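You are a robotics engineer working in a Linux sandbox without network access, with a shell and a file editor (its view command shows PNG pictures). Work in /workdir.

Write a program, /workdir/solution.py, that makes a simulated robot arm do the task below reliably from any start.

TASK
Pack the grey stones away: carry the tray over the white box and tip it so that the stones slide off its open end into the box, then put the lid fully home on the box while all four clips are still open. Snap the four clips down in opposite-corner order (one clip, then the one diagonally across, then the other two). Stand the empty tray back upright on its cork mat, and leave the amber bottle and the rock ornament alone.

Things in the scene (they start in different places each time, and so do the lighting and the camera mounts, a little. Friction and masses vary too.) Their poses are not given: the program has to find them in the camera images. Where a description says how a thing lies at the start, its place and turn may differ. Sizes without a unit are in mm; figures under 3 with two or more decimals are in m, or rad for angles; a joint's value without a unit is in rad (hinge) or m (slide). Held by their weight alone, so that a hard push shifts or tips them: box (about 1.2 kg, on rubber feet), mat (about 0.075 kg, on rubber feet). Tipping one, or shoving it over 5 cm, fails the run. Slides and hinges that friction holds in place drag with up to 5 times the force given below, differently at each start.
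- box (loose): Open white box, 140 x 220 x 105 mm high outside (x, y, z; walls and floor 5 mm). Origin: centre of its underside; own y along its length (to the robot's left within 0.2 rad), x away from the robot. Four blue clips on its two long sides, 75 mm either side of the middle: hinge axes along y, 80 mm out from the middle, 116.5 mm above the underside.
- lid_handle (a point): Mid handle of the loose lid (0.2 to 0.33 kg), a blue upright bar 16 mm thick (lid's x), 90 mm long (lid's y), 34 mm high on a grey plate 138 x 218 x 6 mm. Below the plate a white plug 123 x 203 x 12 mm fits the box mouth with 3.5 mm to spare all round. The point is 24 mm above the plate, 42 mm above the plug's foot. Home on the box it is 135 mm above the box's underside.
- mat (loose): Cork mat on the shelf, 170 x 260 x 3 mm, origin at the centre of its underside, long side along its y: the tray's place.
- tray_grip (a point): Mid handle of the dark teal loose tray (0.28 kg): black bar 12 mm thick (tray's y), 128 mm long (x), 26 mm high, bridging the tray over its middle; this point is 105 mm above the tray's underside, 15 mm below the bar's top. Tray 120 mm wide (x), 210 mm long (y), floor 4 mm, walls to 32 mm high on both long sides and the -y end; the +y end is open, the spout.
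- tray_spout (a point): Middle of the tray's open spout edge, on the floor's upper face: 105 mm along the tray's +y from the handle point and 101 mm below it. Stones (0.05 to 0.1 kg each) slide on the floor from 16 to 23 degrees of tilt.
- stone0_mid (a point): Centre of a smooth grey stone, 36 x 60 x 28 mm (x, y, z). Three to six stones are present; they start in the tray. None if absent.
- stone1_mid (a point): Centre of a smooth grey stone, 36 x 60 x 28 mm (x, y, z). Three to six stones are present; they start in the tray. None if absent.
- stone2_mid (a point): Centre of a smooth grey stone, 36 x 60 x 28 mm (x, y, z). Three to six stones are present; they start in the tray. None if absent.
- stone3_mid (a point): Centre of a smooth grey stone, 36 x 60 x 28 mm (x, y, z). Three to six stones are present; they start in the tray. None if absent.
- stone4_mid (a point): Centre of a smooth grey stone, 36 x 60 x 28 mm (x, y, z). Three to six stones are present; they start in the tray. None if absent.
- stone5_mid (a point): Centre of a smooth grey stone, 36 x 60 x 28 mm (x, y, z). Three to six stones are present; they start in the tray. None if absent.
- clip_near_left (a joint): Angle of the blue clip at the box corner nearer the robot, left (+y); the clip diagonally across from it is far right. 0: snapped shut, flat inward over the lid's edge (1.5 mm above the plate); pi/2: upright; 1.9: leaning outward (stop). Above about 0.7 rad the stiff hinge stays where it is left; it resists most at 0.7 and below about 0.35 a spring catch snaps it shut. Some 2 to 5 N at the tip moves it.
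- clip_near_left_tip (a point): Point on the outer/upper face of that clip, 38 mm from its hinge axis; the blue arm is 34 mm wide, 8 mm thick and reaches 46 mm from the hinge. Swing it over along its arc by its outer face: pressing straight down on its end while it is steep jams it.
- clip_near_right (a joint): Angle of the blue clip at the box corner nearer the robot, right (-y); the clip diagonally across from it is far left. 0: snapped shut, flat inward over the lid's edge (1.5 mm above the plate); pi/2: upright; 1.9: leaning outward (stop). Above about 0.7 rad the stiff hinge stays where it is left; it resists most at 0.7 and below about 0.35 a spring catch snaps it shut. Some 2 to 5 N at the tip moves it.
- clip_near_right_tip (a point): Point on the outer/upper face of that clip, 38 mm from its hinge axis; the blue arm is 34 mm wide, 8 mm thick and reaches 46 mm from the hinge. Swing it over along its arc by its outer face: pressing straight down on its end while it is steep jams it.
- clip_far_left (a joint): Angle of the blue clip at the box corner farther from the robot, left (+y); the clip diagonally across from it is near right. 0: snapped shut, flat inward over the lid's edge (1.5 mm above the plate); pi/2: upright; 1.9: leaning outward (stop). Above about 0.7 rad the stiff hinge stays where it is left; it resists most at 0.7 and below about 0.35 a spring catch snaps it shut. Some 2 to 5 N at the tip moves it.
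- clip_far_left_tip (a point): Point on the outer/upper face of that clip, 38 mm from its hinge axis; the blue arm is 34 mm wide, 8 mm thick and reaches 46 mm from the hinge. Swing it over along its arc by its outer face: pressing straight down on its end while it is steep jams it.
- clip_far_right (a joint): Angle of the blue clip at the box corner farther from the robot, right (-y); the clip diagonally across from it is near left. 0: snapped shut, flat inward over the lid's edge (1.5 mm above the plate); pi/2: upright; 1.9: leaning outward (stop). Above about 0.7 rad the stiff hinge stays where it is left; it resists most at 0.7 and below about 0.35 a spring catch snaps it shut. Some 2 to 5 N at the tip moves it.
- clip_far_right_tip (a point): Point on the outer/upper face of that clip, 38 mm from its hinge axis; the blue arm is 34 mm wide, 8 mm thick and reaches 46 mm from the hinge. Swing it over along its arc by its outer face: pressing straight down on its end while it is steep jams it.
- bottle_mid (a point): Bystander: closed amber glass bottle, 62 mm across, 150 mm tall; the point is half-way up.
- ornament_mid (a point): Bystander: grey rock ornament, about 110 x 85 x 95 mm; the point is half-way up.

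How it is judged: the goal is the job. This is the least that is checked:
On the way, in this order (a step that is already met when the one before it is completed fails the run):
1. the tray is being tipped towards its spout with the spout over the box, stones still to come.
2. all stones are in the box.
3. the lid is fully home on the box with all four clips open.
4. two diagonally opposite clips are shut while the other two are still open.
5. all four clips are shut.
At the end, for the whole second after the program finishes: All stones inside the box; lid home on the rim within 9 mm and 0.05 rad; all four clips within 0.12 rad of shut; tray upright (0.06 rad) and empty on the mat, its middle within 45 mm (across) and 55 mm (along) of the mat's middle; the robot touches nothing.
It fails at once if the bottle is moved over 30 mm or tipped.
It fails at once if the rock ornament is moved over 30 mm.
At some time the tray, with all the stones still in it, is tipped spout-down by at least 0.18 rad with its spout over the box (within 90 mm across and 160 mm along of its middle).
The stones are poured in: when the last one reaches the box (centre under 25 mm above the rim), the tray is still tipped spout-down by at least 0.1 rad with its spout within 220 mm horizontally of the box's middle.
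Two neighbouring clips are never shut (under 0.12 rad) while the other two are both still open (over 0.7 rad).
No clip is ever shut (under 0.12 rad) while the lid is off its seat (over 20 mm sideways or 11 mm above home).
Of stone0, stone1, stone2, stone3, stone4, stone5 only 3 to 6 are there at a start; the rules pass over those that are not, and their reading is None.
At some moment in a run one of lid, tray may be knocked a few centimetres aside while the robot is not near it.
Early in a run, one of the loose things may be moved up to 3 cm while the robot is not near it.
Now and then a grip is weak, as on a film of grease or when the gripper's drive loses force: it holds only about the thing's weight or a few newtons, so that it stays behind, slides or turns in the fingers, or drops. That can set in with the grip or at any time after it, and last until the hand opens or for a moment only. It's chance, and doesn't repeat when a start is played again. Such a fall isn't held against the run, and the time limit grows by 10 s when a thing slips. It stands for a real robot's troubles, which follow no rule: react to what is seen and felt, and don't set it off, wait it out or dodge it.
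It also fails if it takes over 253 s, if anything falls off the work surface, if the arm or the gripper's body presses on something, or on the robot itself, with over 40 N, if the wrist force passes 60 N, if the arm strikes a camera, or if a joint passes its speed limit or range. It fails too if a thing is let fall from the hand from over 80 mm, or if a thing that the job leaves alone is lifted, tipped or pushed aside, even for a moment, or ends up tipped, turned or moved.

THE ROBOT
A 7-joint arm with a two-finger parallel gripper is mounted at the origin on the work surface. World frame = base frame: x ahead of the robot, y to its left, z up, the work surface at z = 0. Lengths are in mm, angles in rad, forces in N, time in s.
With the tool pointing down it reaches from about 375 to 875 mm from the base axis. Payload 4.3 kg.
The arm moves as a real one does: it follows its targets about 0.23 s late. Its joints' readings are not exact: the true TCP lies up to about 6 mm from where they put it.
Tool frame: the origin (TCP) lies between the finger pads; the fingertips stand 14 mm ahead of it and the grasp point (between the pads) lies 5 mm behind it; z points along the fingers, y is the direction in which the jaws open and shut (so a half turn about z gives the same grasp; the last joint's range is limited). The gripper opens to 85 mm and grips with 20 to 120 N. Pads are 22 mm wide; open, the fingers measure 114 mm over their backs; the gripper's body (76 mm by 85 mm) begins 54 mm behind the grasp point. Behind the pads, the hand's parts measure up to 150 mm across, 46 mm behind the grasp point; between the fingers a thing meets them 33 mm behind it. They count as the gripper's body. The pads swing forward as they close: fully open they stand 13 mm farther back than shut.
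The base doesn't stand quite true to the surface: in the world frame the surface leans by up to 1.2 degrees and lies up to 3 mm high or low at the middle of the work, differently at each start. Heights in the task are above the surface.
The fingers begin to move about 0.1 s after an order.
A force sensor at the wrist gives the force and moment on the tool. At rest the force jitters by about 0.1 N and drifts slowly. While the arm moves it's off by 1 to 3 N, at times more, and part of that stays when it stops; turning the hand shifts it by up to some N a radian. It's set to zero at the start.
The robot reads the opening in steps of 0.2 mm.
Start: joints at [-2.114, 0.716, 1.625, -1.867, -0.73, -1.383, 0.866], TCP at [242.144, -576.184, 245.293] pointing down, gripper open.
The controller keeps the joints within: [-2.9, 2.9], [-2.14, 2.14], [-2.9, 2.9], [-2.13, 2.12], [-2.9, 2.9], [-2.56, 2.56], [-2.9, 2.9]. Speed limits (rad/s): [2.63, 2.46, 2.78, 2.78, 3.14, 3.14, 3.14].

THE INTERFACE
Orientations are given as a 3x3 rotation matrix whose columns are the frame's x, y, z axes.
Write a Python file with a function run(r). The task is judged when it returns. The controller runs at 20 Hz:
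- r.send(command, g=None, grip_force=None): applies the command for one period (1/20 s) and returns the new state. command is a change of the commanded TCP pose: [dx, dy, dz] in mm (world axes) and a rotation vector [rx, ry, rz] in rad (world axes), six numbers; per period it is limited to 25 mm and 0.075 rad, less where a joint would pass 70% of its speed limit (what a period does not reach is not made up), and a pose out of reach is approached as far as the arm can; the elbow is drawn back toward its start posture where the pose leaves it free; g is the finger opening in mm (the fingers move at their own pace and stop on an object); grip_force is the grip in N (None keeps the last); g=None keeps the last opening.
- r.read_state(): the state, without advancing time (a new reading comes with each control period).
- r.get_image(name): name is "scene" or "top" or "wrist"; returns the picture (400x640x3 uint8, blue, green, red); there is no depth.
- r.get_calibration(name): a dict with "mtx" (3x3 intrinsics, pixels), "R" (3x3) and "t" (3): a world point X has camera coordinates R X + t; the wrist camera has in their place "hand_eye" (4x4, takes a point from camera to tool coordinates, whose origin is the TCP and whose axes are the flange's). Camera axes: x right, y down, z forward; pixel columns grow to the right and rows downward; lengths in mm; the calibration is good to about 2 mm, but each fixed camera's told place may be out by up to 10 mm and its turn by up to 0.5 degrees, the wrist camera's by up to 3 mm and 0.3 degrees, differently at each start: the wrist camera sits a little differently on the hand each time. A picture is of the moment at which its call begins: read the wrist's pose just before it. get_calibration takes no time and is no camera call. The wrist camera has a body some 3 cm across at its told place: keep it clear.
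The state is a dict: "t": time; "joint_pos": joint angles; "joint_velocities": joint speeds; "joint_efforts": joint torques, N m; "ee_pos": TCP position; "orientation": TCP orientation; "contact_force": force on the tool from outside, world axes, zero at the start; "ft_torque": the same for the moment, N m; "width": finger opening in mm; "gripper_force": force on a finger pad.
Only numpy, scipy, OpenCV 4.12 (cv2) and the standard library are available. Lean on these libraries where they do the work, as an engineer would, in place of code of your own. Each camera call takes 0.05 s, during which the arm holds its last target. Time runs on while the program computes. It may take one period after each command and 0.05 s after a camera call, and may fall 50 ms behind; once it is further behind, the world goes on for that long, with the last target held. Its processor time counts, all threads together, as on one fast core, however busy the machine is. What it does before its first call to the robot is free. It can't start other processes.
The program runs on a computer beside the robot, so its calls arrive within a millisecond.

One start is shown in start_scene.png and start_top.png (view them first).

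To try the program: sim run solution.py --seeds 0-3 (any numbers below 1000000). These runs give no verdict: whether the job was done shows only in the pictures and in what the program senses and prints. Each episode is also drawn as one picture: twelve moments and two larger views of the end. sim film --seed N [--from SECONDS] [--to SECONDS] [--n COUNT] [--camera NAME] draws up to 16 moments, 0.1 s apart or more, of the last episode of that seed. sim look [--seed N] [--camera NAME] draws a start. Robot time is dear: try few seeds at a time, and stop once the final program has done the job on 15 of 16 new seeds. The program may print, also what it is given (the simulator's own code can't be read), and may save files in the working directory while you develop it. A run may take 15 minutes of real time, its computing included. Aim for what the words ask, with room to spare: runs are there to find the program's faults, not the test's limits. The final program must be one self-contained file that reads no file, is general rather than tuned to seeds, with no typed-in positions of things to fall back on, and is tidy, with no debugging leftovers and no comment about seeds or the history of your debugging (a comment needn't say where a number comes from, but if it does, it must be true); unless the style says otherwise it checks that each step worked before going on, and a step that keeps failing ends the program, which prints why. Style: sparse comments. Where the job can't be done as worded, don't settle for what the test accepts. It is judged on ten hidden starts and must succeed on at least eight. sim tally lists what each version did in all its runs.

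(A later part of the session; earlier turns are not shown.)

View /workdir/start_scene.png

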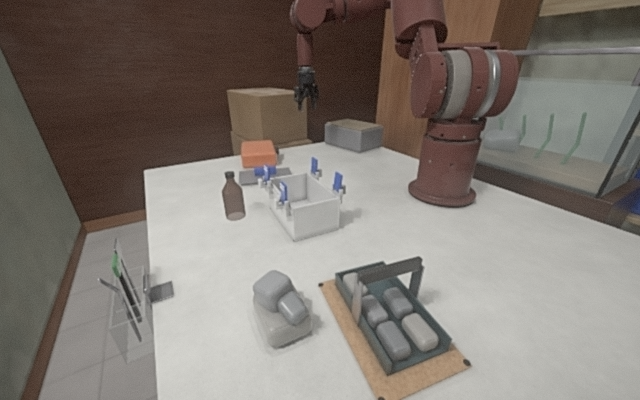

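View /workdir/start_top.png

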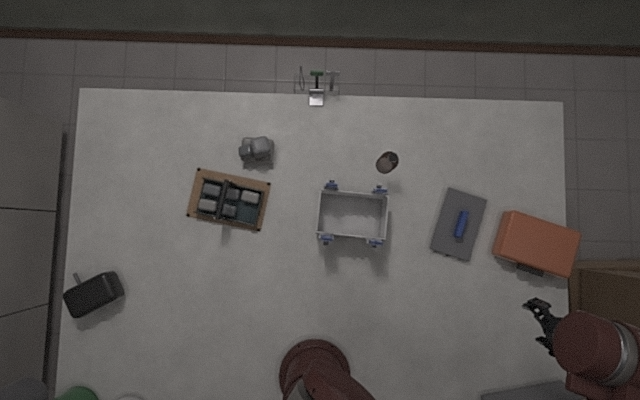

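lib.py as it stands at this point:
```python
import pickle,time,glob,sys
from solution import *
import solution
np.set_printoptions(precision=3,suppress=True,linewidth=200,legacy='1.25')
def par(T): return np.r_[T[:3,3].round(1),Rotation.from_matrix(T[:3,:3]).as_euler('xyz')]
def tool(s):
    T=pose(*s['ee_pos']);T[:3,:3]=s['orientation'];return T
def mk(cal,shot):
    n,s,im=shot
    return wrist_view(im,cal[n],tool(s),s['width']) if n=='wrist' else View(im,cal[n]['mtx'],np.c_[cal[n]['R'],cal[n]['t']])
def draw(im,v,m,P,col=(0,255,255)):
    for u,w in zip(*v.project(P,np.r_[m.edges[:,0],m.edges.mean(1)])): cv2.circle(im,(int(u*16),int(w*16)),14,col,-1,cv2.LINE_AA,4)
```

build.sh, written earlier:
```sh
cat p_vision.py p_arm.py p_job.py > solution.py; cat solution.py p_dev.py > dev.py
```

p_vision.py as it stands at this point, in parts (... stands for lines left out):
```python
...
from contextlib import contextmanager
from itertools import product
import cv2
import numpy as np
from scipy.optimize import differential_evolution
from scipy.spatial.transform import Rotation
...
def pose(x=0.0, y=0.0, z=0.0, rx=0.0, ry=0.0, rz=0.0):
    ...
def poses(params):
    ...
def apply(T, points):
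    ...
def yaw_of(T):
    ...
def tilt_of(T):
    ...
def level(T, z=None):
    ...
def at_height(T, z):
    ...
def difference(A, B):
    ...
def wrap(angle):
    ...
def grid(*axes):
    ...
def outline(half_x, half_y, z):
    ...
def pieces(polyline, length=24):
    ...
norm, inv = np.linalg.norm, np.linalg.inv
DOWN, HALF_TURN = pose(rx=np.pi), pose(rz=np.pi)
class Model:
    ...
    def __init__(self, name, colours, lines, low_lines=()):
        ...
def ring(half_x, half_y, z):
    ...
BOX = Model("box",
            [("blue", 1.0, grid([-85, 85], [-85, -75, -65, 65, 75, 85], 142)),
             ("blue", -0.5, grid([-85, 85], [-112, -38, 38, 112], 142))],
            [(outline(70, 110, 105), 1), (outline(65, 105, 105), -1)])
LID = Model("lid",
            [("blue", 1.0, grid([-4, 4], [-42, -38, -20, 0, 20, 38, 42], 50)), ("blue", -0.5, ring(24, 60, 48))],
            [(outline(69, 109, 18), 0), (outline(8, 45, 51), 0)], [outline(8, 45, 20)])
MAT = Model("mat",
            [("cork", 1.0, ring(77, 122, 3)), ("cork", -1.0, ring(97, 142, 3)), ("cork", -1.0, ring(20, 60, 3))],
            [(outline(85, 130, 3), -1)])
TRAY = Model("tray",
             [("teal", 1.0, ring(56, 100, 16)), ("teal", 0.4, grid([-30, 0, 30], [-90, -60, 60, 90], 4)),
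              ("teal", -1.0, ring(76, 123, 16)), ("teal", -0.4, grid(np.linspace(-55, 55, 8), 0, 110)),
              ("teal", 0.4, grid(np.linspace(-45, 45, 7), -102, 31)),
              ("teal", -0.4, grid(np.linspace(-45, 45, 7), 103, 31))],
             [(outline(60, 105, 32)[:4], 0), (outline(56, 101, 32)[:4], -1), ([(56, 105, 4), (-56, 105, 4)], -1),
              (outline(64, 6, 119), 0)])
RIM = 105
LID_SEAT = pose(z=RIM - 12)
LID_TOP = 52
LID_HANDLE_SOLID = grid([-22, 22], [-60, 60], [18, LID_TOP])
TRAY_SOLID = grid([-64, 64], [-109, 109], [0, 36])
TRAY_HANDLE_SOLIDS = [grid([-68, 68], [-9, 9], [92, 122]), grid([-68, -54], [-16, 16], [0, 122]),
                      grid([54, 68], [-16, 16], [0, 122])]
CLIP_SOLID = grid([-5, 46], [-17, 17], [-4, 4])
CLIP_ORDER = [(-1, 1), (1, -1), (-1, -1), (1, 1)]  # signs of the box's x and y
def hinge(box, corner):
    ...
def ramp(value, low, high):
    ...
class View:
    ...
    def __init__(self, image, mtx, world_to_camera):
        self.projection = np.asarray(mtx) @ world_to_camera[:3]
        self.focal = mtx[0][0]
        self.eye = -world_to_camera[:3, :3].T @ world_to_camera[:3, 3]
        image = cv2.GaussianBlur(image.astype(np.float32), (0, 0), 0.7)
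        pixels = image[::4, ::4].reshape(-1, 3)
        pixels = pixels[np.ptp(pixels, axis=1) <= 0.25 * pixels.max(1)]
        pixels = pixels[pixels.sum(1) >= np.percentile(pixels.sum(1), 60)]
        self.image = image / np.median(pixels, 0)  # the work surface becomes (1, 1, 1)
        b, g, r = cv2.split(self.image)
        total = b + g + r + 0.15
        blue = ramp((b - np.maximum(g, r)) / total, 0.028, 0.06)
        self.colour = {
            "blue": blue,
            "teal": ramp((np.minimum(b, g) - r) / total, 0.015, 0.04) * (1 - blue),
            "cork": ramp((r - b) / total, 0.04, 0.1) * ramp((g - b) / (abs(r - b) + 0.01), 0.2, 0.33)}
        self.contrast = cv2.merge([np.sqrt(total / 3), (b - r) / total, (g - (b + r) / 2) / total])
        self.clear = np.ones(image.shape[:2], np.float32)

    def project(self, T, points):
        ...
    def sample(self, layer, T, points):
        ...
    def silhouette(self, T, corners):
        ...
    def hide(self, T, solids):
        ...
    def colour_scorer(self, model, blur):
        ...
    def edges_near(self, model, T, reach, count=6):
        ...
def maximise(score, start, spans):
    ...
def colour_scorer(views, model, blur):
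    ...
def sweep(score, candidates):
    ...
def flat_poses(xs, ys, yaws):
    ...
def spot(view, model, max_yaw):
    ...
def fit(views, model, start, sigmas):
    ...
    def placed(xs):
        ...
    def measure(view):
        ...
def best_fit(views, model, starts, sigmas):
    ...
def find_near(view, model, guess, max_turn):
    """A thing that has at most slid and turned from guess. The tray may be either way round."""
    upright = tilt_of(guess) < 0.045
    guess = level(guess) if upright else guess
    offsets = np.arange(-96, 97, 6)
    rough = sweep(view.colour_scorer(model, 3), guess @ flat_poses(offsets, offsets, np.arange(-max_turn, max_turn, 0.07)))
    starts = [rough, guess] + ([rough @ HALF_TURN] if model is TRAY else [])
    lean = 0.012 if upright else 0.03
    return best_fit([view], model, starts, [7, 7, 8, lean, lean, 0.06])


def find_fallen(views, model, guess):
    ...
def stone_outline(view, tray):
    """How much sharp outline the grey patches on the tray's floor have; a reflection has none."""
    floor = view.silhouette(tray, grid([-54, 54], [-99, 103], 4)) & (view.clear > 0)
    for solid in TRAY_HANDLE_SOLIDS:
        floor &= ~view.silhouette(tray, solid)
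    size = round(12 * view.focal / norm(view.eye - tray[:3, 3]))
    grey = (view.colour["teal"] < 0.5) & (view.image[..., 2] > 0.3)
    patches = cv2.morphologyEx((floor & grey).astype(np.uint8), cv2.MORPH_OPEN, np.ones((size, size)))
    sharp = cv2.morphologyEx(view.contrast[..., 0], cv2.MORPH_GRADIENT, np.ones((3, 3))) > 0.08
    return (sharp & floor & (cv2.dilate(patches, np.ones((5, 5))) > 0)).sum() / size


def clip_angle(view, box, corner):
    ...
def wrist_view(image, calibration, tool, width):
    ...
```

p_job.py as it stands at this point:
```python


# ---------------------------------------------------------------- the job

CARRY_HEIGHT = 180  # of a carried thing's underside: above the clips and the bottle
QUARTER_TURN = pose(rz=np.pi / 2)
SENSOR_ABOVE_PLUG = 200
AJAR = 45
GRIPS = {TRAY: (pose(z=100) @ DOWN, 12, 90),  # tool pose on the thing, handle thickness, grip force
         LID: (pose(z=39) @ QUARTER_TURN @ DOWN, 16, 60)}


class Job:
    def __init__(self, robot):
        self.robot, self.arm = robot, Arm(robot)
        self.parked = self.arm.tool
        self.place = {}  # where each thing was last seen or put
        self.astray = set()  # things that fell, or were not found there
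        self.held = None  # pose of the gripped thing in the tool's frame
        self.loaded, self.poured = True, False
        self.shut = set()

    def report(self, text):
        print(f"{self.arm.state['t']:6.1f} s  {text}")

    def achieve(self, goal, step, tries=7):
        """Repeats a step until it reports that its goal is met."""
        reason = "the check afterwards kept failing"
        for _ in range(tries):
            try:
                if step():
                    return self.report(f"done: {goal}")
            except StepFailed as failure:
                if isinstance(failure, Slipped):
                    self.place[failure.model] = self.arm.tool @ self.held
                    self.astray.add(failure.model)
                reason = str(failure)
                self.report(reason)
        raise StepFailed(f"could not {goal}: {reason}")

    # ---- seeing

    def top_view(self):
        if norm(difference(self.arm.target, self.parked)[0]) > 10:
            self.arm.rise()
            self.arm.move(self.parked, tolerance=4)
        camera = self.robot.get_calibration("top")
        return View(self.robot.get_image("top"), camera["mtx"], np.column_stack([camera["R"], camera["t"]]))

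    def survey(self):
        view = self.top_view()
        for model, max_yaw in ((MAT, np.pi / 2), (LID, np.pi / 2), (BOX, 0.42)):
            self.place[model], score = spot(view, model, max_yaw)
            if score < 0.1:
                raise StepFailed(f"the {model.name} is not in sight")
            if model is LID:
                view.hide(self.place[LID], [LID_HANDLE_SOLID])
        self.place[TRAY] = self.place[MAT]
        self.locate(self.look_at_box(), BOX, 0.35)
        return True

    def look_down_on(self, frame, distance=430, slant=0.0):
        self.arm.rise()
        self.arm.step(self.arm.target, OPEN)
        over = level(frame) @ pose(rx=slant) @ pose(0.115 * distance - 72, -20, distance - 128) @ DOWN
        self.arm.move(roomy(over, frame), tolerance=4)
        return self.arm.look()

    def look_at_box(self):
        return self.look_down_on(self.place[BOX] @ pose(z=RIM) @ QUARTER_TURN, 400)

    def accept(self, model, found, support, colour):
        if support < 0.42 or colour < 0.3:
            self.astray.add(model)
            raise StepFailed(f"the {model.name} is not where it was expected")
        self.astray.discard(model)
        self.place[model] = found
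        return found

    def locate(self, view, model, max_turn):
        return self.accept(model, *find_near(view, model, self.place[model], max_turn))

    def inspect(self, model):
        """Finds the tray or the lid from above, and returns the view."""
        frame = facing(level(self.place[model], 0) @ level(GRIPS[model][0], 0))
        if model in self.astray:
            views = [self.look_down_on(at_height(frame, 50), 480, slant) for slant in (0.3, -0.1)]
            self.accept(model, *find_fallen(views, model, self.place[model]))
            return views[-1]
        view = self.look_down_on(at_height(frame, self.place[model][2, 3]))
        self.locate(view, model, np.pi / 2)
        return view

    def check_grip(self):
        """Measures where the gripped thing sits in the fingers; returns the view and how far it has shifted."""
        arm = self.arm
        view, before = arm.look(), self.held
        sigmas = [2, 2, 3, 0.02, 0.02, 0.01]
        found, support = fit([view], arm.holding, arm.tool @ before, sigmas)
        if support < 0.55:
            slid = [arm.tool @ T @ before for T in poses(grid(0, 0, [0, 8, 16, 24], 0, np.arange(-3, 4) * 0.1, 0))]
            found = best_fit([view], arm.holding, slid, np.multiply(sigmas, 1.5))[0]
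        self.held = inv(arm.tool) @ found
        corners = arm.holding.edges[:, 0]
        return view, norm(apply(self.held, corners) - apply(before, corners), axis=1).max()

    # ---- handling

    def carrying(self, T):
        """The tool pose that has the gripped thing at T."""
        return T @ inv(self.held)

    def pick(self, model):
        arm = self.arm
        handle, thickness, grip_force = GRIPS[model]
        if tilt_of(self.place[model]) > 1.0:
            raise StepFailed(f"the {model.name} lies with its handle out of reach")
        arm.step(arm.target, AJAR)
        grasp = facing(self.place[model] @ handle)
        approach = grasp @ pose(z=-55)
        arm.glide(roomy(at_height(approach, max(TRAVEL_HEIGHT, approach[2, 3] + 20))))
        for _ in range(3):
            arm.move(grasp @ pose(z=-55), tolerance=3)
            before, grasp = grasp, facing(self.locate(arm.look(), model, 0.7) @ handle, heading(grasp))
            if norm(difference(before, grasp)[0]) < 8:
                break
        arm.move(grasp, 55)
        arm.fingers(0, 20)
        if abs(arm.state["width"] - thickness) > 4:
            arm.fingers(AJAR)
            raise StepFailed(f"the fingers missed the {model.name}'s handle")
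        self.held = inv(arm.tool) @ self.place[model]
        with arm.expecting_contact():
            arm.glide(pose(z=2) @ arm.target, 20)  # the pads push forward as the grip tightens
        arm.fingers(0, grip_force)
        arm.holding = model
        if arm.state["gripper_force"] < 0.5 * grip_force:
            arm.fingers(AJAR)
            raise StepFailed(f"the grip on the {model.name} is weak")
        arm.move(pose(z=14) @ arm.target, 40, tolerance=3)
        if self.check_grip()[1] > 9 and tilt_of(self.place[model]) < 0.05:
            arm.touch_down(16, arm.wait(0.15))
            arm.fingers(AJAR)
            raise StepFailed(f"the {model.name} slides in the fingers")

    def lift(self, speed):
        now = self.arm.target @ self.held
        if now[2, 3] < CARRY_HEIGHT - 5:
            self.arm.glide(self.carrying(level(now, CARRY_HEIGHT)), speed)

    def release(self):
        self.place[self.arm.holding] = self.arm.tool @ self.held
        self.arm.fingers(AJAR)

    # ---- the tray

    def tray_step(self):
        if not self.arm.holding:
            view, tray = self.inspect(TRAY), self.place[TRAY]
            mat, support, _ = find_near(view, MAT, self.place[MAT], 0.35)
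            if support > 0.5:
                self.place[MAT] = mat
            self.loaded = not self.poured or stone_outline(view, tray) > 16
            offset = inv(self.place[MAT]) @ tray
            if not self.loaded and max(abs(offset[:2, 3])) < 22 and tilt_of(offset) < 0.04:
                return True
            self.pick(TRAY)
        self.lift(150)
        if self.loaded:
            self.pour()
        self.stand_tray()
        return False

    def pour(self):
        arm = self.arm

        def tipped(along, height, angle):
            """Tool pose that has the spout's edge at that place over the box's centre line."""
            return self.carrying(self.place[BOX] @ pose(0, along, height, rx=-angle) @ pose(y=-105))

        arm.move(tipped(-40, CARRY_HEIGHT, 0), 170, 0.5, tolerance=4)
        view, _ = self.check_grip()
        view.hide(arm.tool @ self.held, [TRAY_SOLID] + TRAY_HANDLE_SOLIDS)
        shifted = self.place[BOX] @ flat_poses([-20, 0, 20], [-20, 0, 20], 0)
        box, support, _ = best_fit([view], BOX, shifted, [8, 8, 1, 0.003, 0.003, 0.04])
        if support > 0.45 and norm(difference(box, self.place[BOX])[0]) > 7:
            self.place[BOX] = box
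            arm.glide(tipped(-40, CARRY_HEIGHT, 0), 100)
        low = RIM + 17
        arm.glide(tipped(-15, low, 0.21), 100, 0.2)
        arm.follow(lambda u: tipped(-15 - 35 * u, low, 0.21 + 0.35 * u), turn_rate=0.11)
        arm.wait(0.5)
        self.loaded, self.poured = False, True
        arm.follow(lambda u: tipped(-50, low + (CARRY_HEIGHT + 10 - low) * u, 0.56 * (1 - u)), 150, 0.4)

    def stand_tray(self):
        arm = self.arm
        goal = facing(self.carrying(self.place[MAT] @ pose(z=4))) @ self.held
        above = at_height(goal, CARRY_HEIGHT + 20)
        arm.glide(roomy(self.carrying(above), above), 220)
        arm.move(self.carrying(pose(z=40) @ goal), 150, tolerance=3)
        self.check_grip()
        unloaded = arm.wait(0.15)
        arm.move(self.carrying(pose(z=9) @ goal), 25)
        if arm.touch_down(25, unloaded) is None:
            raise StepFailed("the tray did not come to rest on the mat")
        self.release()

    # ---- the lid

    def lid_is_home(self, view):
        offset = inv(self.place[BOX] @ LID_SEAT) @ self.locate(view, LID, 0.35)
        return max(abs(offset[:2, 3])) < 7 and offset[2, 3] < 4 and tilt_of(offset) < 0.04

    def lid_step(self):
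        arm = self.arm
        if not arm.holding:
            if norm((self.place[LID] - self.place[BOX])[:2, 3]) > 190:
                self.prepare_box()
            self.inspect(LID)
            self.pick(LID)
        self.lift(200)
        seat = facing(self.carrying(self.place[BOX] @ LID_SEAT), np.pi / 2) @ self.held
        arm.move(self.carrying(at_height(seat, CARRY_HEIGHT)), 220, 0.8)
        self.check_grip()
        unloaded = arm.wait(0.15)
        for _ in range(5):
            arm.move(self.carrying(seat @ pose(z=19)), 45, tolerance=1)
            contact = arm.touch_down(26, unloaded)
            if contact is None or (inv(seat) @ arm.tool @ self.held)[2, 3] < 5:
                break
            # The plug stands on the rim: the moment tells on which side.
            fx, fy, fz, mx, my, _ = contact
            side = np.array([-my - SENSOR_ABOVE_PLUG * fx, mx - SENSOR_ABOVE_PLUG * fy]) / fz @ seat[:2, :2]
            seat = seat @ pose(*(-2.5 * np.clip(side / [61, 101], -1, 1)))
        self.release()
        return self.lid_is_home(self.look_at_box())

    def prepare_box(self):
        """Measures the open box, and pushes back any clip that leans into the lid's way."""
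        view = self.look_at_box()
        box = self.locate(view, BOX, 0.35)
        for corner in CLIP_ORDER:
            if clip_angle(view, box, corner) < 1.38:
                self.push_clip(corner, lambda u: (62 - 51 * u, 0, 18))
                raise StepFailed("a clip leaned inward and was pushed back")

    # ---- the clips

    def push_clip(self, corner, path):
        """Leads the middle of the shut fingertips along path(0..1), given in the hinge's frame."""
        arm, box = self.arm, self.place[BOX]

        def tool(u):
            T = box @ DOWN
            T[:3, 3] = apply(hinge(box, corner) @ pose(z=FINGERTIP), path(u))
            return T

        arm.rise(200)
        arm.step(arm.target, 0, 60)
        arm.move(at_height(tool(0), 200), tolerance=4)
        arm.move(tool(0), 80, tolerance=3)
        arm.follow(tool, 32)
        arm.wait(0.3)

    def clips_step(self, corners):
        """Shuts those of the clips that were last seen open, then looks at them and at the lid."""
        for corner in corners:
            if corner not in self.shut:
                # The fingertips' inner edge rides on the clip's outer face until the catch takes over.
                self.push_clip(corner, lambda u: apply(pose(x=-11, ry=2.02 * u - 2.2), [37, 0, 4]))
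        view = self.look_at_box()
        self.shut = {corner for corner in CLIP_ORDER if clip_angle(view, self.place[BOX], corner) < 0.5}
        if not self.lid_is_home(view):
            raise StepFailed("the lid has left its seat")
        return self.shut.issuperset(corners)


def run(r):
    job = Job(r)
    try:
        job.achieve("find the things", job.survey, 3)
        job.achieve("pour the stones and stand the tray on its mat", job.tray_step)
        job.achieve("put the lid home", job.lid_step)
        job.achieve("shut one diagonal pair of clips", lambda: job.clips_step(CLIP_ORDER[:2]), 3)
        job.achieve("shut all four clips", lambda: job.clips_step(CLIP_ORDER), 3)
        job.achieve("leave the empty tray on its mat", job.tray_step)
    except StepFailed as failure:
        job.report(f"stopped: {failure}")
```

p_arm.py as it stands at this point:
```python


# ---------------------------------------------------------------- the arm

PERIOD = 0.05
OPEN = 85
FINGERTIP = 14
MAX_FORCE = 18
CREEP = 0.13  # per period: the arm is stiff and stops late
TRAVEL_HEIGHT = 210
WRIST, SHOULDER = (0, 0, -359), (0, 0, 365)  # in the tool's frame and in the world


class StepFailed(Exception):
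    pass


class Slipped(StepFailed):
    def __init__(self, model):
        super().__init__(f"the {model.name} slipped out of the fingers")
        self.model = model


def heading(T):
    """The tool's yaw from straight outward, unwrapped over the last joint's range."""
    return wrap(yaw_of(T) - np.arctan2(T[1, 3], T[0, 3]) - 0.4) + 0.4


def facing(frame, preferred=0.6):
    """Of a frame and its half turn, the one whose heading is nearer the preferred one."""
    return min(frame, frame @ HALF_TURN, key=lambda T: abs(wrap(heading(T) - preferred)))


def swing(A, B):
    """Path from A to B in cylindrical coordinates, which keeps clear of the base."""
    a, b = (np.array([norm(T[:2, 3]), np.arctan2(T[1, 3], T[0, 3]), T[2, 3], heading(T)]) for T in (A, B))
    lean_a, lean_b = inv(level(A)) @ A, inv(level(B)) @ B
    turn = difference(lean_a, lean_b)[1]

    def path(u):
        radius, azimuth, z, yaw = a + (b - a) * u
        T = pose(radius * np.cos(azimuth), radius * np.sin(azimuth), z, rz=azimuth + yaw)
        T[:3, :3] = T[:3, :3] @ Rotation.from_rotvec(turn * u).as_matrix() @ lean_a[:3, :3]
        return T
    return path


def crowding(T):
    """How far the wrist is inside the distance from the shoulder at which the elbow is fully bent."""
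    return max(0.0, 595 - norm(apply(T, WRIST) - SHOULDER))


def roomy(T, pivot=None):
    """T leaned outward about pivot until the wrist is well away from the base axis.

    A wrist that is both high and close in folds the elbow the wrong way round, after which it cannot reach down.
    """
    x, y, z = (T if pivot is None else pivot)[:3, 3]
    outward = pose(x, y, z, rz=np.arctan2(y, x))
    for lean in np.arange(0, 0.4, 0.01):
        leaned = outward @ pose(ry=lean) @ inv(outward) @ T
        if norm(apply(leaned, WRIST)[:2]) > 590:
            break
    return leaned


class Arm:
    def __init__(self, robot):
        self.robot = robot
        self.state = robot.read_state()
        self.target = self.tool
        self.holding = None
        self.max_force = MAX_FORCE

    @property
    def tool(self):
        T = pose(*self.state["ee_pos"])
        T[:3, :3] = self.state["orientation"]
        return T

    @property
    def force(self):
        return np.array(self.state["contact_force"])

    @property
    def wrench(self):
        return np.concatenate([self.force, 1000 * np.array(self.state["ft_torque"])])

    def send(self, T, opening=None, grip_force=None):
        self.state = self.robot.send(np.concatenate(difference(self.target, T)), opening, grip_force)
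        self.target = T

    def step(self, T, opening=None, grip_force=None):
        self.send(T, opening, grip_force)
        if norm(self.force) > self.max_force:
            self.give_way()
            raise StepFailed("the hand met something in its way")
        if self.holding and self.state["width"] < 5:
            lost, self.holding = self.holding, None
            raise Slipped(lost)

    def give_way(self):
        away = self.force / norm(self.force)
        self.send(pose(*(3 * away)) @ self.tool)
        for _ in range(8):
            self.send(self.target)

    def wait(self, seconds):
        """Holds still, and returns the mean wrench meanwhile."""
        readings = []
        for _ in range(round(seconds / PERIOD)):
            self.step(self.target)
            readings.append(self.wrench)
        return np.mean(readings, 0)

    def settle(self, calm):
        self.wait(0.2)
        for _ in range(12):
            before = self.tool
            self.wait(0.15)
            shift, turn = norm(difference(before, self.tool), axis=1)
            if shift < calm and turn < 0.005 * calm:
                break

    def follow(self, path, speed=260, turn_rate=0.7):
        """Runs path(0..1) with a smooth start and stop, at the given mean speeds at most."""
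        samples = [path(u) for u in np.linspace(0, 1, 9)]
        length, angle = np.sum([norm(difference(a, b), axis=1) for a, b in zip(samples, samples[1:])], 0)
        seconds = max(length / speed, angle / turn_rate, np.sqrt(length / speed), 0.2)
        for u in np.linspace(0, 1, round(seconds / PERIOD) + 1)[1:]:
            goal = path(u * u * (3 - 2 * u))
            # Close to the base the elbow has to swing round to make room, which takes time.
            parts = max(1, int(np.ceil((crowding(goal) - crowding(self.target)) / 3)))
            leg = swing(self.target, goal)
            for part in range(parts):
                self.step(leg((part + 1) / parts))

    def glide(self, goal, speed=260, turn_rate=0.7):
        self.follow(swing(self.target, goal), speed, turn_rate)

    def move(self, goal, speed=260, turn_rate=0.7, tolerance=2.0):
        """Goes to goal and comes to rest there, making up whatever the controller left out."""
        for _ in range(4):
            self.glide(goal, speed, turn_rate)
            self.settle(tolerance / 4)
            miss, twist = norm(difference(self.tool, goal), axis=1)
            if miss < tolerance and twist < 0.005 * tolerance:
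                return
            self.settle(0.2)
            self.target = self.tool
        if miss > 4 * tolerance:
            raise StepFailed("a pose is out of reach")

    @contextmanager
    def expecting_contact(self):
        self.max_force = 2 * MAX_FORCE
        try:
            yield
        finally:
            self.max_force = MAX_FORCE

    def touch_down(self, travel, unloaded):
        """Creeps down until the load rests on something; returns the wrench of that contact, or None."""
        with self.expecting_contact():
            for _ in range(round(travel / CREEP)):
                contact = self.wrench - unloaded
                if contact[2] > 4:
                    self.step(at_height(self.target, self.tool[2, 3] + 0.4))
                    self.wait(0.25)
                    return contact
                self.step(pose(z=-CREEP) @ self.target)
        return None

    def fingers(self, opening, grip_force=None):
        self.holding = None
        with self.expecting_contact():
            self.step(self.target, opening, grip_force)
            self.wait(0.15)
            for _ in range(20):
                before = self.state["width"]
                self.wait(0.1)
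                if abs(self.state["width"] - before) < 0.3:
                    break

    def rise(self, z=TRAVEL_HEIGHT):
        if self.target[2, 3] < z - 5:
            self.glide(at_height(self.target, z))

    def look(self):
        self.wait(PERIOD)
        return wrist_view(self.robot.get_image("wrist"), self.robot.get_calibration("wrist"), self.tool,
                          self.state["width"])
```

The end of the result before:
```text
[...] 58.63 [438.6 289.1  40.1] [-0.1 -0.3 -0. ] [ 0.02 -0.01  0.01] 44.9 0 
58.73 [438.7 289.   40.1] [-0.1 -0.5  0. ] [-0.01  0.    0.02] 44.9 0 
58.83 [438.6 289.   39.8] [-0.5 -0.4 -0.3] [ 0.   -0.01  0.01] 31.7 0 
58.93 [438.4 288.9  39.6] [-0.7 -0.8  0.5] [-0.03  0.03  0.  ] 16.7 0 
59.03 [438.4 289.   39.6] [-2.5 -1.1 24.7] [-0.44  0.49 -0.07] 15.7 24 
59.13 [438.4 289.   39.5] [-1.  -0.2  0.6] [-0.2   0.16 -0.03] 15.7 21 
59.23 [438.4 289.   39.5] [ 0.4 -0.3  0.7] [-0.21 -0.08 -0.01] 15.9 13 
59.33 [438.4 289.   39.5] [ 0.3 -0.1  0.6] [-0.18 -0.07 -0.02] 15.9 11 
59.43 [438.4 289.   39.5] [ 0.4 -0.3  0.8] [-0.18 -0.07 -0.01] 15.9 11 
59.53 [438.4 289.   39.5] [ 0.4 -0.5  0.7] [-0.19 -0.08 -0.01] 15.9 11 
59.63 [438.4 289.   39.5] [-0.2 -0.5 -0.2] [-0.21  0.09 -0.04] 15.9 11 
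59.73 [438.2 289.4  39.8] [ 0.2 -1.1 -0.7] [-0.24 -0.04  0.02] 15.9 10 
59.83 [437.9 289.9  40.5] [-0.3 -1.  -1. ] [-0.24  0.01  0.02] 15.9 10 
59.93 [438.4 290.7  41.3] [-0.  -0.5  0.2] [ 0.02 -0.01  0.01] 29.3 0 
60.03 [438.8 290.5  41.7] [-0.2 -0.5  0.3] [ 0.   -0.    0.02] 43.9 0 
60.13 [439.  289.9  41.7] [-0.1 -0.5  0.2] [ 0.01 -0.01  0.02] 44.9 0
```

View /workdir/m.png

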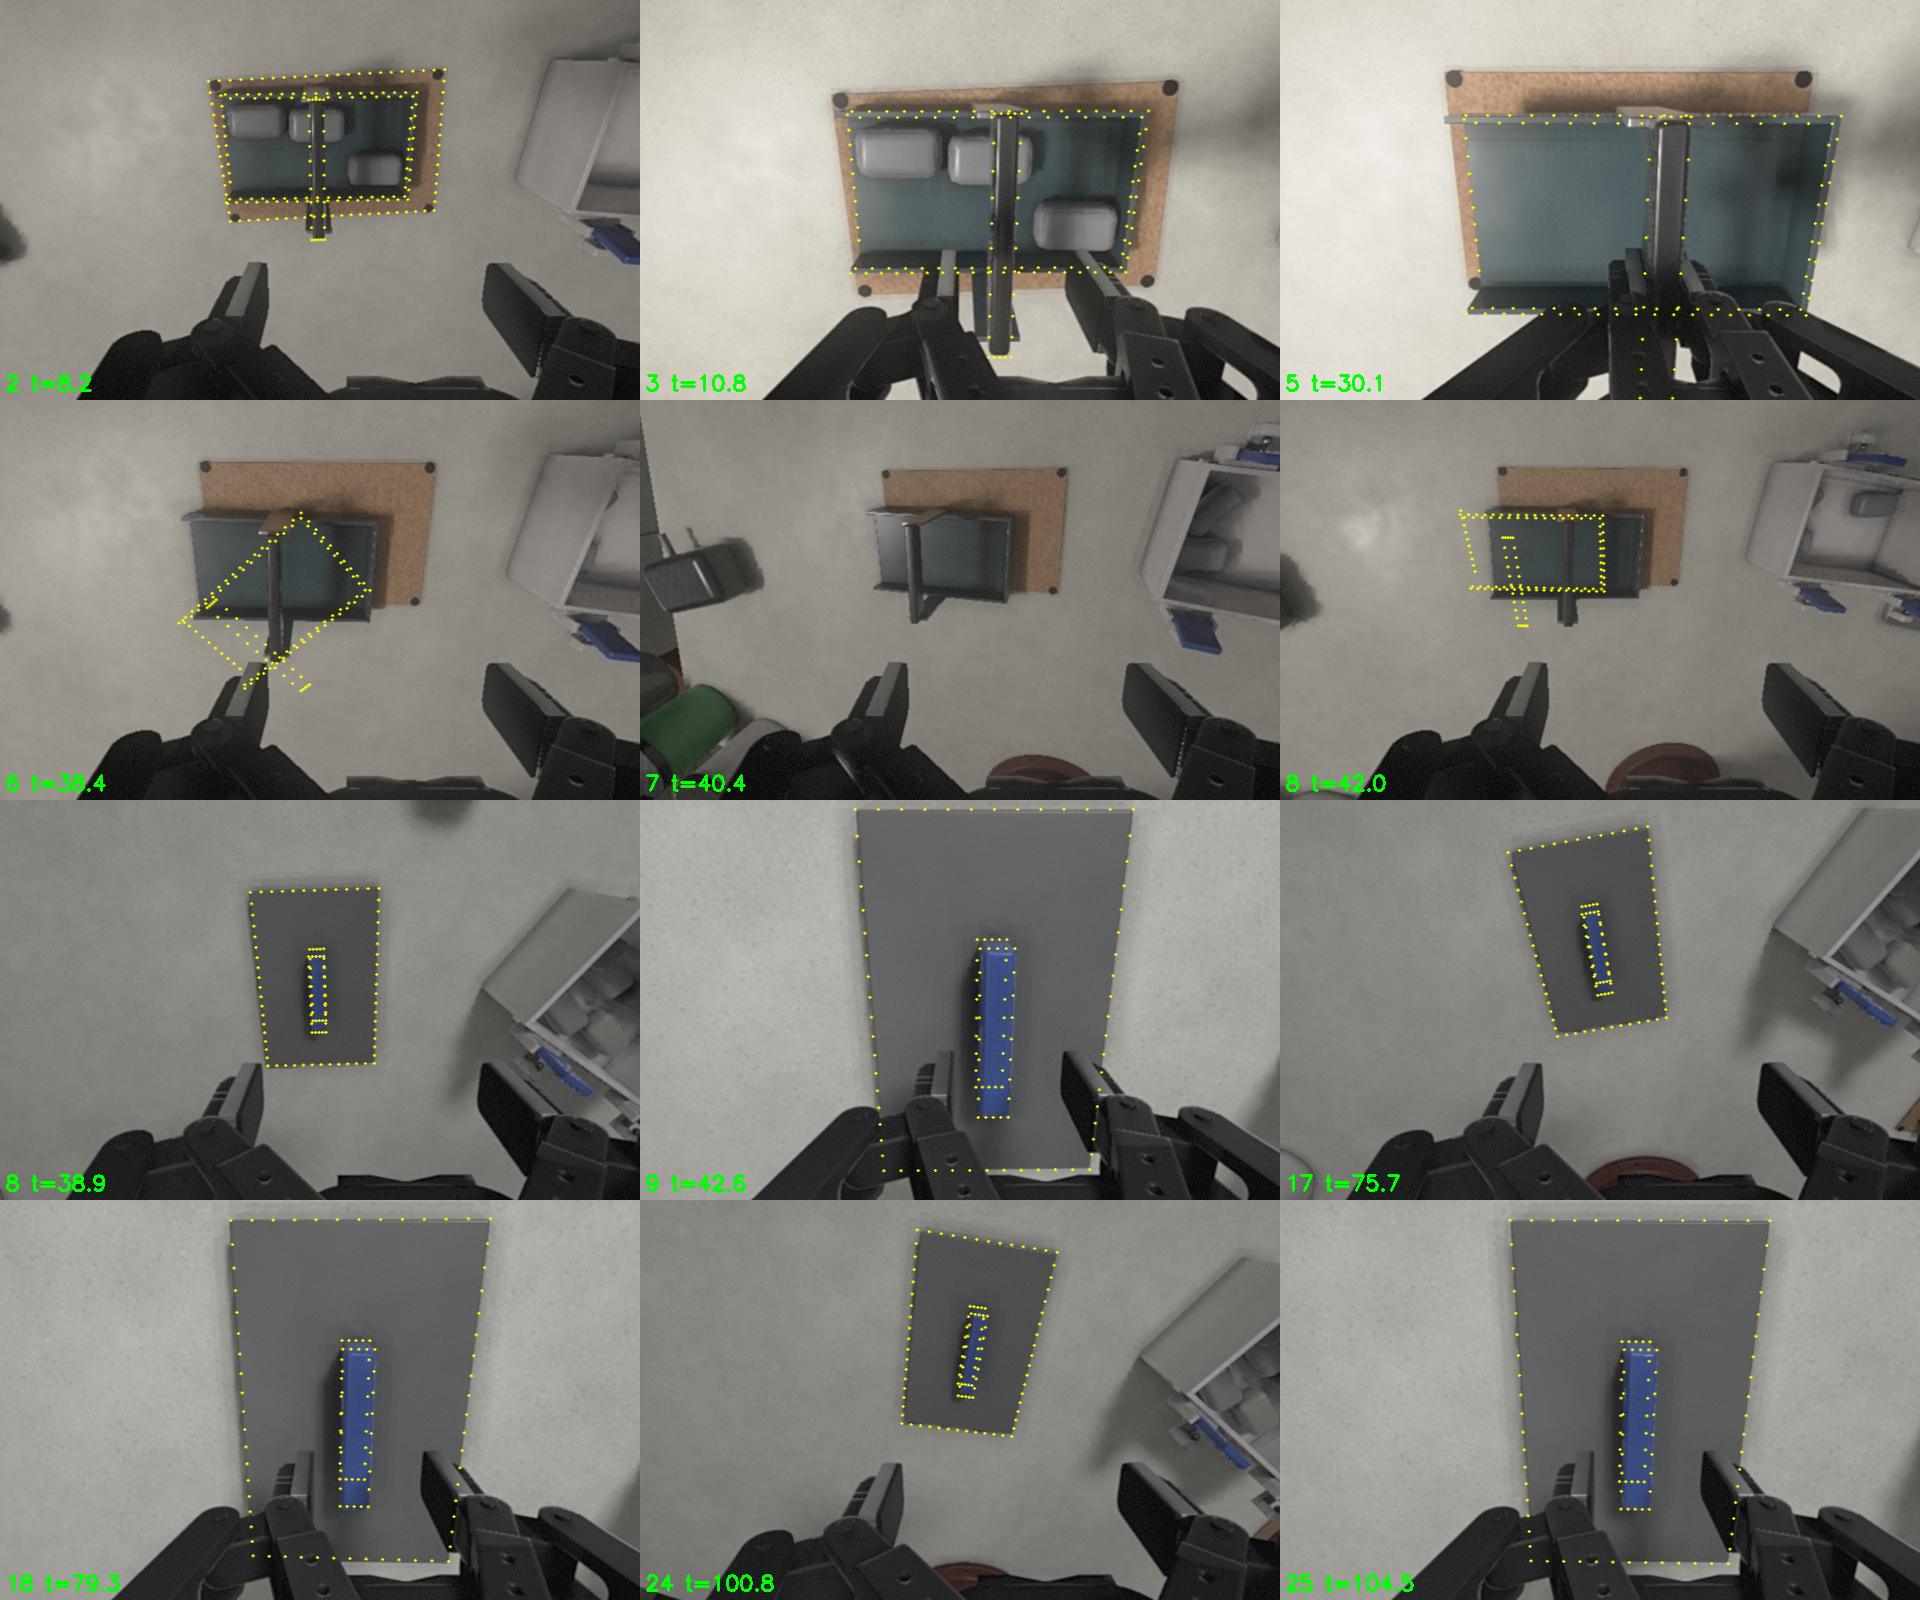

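```bash
cd /workdir; for f in d/r_*.pkl; do cp $f old/b_$(basename $f); done; cat > t5.py <<'E'
from lib import *
O=[]
for f,k in [('r_32177',2),('r_32177',6),('r_32177',5),('r_5057',2),('r_16870',7),('r_8060',3)]:
    cal,shots,log,fits=pickle.load(open(f'old/b_{f}.pkl','rb'));v=mk(cal,shots[k]);b,g,r=cv2.split(v.image)
    raw=ramp((np.minimum(b,g)-r)/(b+g+r+.15),-.02,.1)
    O.append(np.hstack([shots[k][2],cv2.applyColorMap((raw*255).astype('u1'),cv2.COLORMAP_JET),(np.dstack([v.colour[c] for c in ('blue','teal','cork')])*255).astype('u1')])[:320])
cv2.imwrite('m.png',np.vstack(O))
E
python3 t5.py
```

View /workdir/m.png

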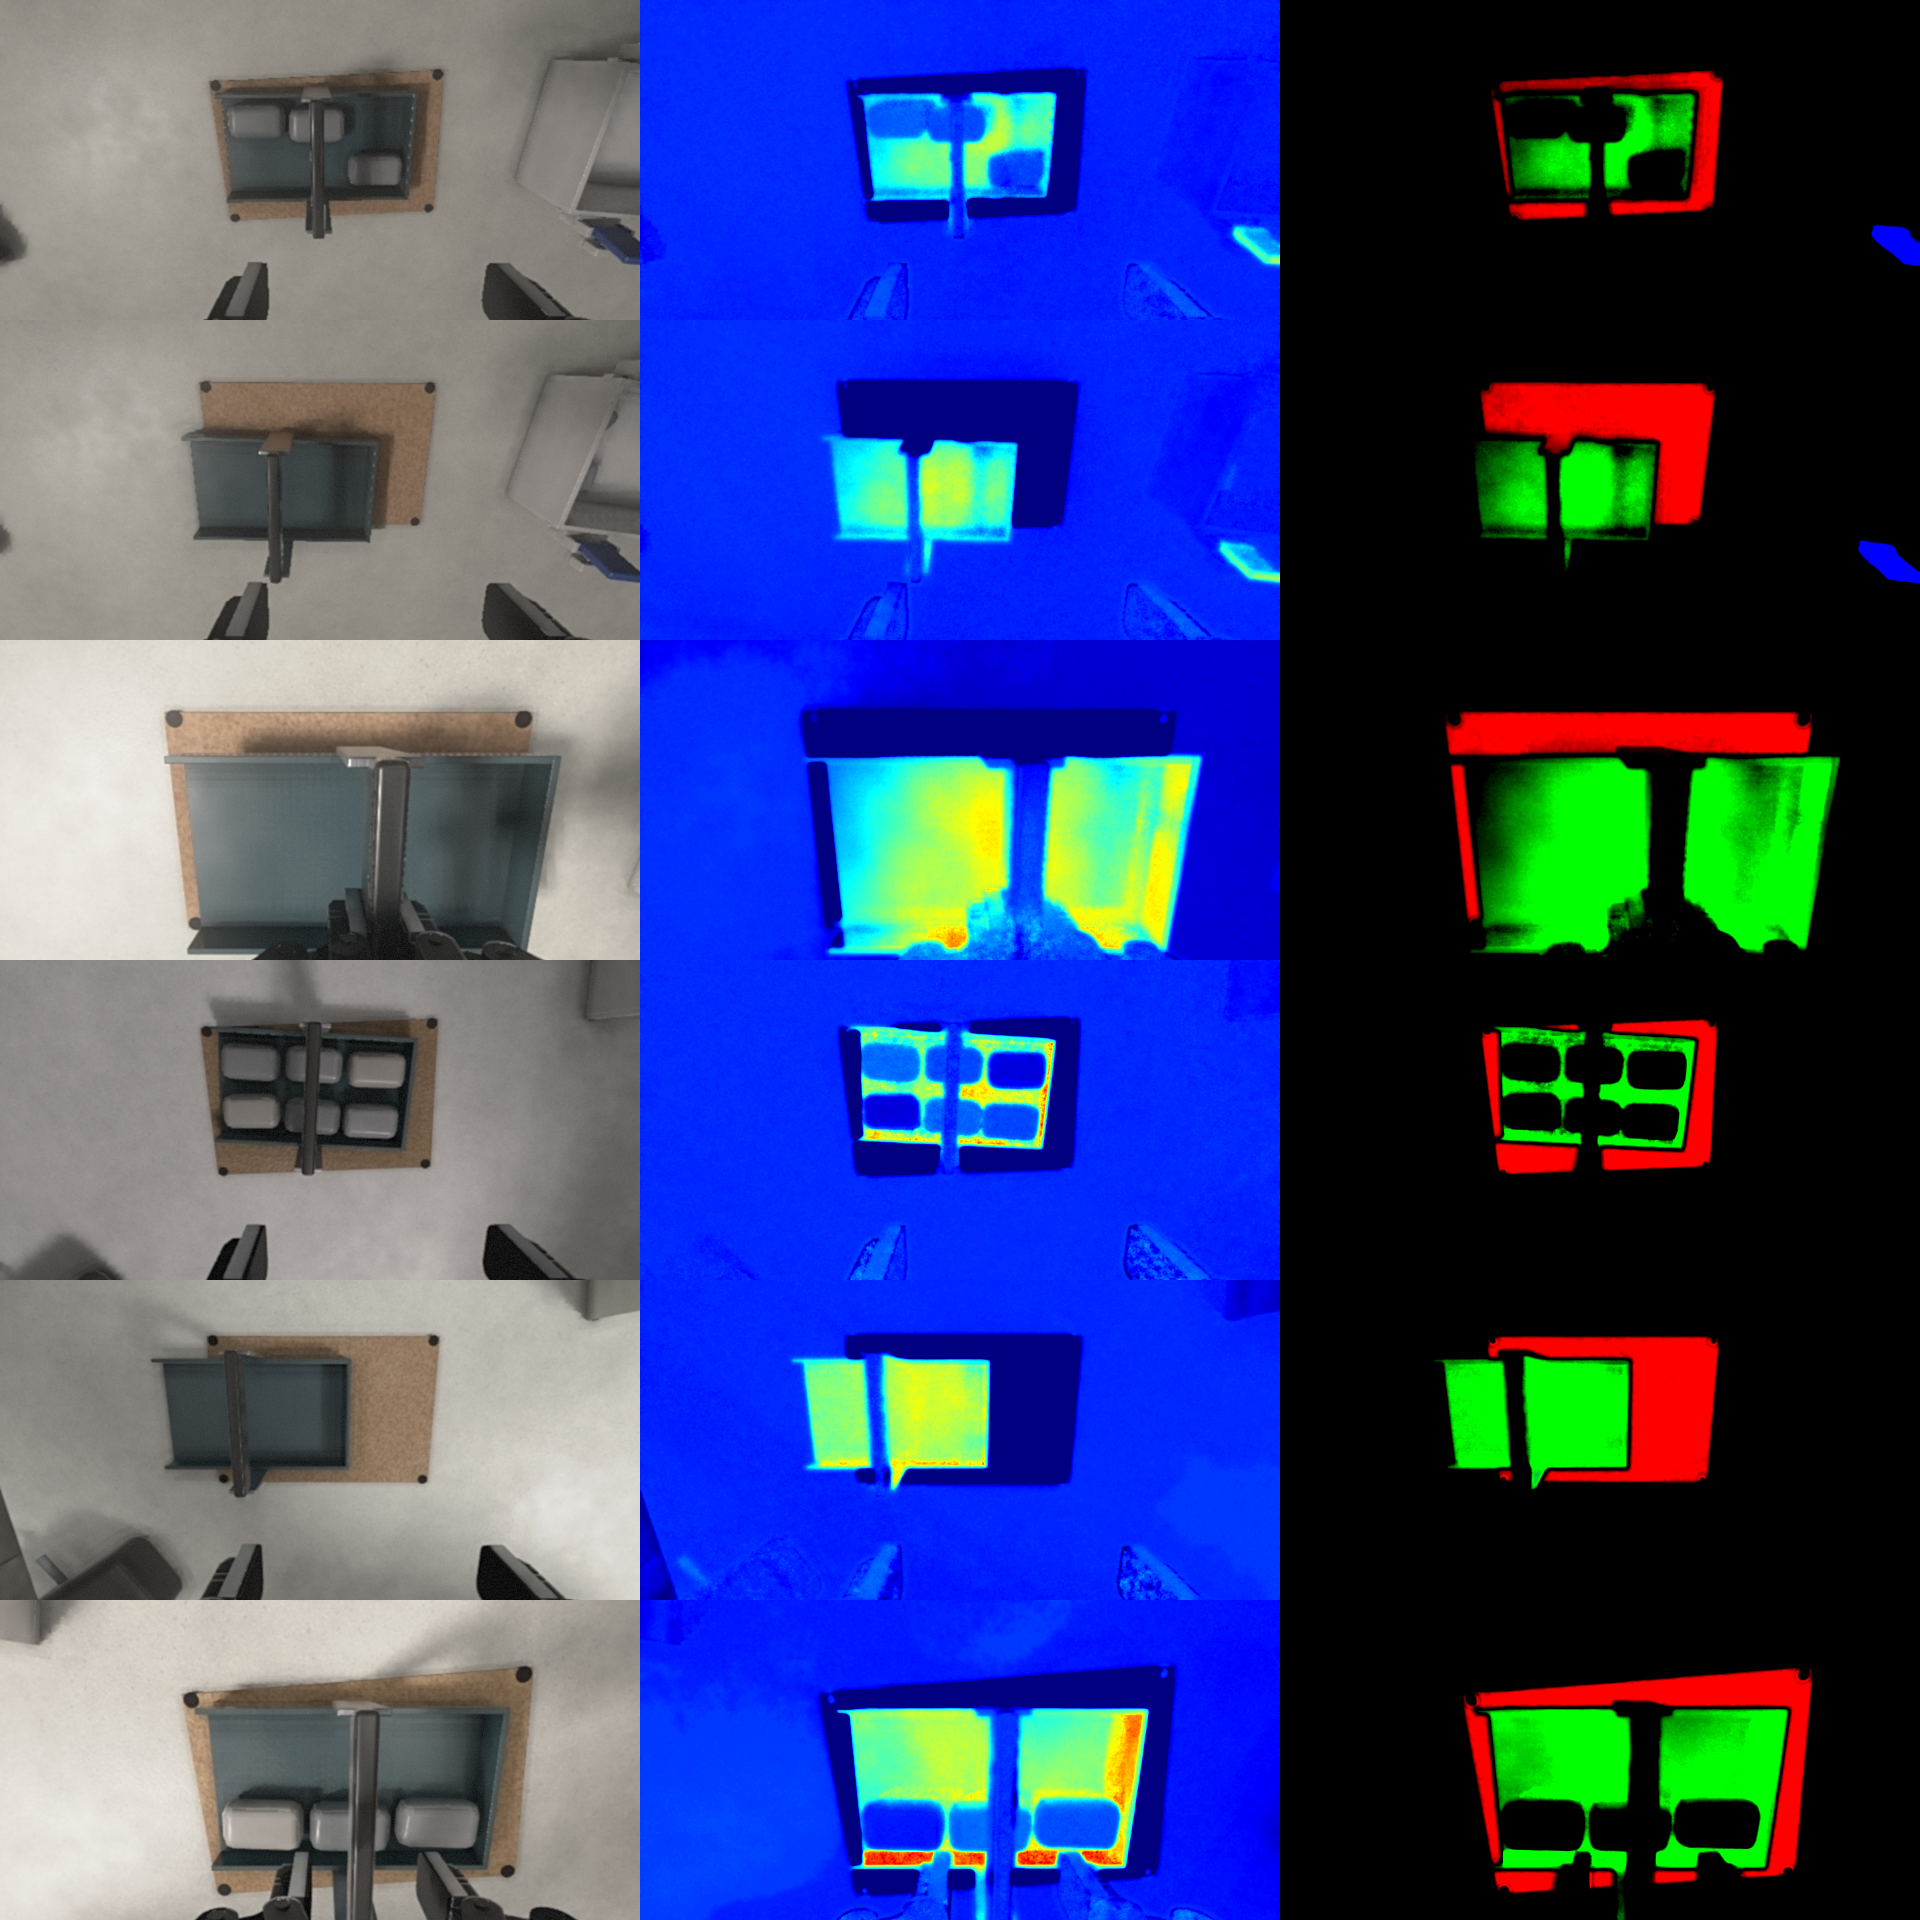

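```bash
cd /workdir; python3 - <<'E'
s=open('p_vision.py').read()
s=s.replace("/ total, 0.015, 0.04)","/ total, 0.009, 0.021)")
a=s.index('    offsets = np.arange(-96');b=s.index('    lean = 0.012')
s=s[:a]+'''    offsets, score = np.arange(-102, 103, 6), view.colour_scorer(model, 3)
    turns = np.arange(-round(max_turn / 0.08), round(max_turn / 0.08) + 1) * 0.08
    roughs = np.array([sweep(score, guess @ flat_poses(offsets, offsets, turn)) for turn in turns])
    starts = [*roughs[np.argsort(-score(roughs))[:2]], roughs[len(turns) // 2], guess]
    if model is TRAY:
        starts.append(starts[0] @ HALF_TURN)
'''+s[b:]
s=s.replace('view.colour["teal"] < 0.5','view.colour["teal"] < 0.8')
open('p_vision.py','w').write(s)

s=open('p_job.py').read()
a=s.index('        arm.move(grasp, 55)');b=s.index('    def lift')
s=s[:a]+'''        arm.step(arm.target, thickness + 18)
        arm.move(grasp @ pose(z=2), 55)
        self.held = inv(pose(z=2) @ arm.tool) @ self.place[model]
        arm.close_rising(thickness + 8, grip_force)
        if abs(arm.state["width"] - thickness) > 4:
            arm.open(AJAR)
            raise StepFailed(f"the fingers missed the {model.name}'s handle")
        arm.holding = model
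        shift = self.check_grip()[1]
        if arm.state["gripper_force"] < 0.6 * grip_force or (shift > 8 and tilt_of(self.place[model]) < 0.05):
            arm.touch_down(8, arm.wait(0.15))
            arm.open(AJAR)
            raise StepFailed(f"the grip on the {model.name} is weak")

'''+s[b:]
s=s.replace("self.arm.fingers(AJAR)","self.arm.open(AJAR)")
s=s.replace("offset[2, 3] < 4 and tilt_of(offset) < 0.04\n","offset[2, 3] < 7 and tilt_of(offset) < 0.045\n")
s=s.replace('''            if contact is None or (inv(seat) @ arm.tool @ self.held)[2, 3] < 5:
                break
''','''            if contact is None or (inv(seat) @ arm.tool @ self.held)[2, 3] < 5:
                self.release()
                return self.lid_is_home(self.look_at_box())
''').replace('''-1, 1)))
        self.release()
        return self.lid_is_home(self.look_at_box())
''','''-1, 1)))
        raise StepFailed("the lid does not go in")
''')
open('p_job.py','w').write(s)

s=open('p_arm.py').read()
a=s.index('    def fingers');b=s.index('    def rise')
s=s[:a]+'''    def close_rising(self, opening, grip_force):
        """Grips while rising slowly, because the pads swing forward and would press the thing down."""
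        self.open(opening)
        with self.expecting_contact():
            for i in range(26):
                self.step(pose(z=0.4) @ self.target, max(0, opening - i), 20 if i < 19 else grip_force)
            self.wait(0.35)

    def open(self, opening):
        self.holding = None
        with self.expecting_contact():
            self.step(self.target, opening)
            self.wait(0.1 + abs(self.state["width"] - opening) / 130)

'''+s[b:]
open('p_arm.py','w').write(s)
E
sh build.sh; cat > t6.py <<'E'
from lib import *
from multiprocessing import Pool
def one(f):
    cal,shots,log,fits=pickle.load(open(f,'rb'));rng=np.random.default_rng(1);out=[]
    for k,m,st,P,q in fits:
        if q<10.55 or shots[k][1]['width']<30:continue
        M=getattr(solution,m.upper());v=mk(cal,shots[k]);a=80 if m in('tray','lid') else 30
        t=time.process_time();T,s,c=find_near(v,M,level(P)@pose(*rng.uniform(-a,a,2)*.8,rng.uniform(-8,8),rz=rng.uniform(-.25,.25)),1.57 if a==80 else .35)
        e=apply(T,M.edges[:,0])-apply(P,M.edges[:,0]);out.append((f[-11:],k,m,round(shots[k][1]['width']),round(norm(e[:,:2],axis=1).max(),1),round(e[:,2].mean(),1),round(s,2),round(c,2),round(time.process_time()-t,2),round(stone_outline(v,T)) if m=='tray' else ''))
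    return out
if __name__=='__main__':
    R=sum(Pool(4).map(one,glob.glob(sys.argv[1])),[]);print(len(R),'min sup',min(r[6] for r in R),'time',max(r[8] for r in R))
    for r in R:
        if r[4]>2 or abs(r[5])>3 or r[7]<.45 or r[6]<.55:print(r)
    print(sorted(r[9] for r in R if r[2]=='tray' and r[3]>80))
E
export OMP_NUM_THREADS=1; python3 t6.py 'old/b_*.pkl'; python3 -c "
from lib import *
cal,shots,log,fits=pickle.load(open('old/b_r_32177.pkl','rb'));g=pose(464,253,0,rz=.27)
r=find_near(mk(cal,shots[6]),TRAY,g,1.57);print(par(r[0]),r[1:],stone_outline(mk(cal,shots[6]),r[0]))
r=find_fallen([mk(cal,shots[k]) for k in (7,8)],TRAY,g);print(par(r[0]),r[1:])"
```

```text
97 min sup 0.44 time 0.25
('r_13961.pkl', 9, 'lid', 45, 20.1, -2.5, 0.44, 0.71, 0.11, '')
('r_19444.pkl', 5, 'tray', 45, 2.5, 0.4, 0.67, 1.13, 0.21, 59)
('_r_5057.pkl', 3, 'tray', 45, 2.6, -0.3, 0.74, 0.96, 0.22, 169)
('_r_5057.pkl', 15, 'lid', 45, 2.5, 4.1, 0.6, 0.71, 0.12, '')
('_r_5057.pkl', 21, 'tray', 85, 2.1, -0.7, 0.64, 1.56, 0.22, 0)
('r_16870.pkl', 7, 'mat', 85, 52.3, 0.1, 0.58, 0.43, 0.09, '')
[0, 0, 0, 0, 0, 0, 0, 0, 0, 88, 106, 132, 154, 317, 355]
[418.9   291.1     1.3    -0.      0.015   0.242] (0.584110208389083, 1.2942142) 0.0
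[419.3   290.2     1.     -0.      0.025   0.236] (0.5021396808232118, 1.0408949)
```

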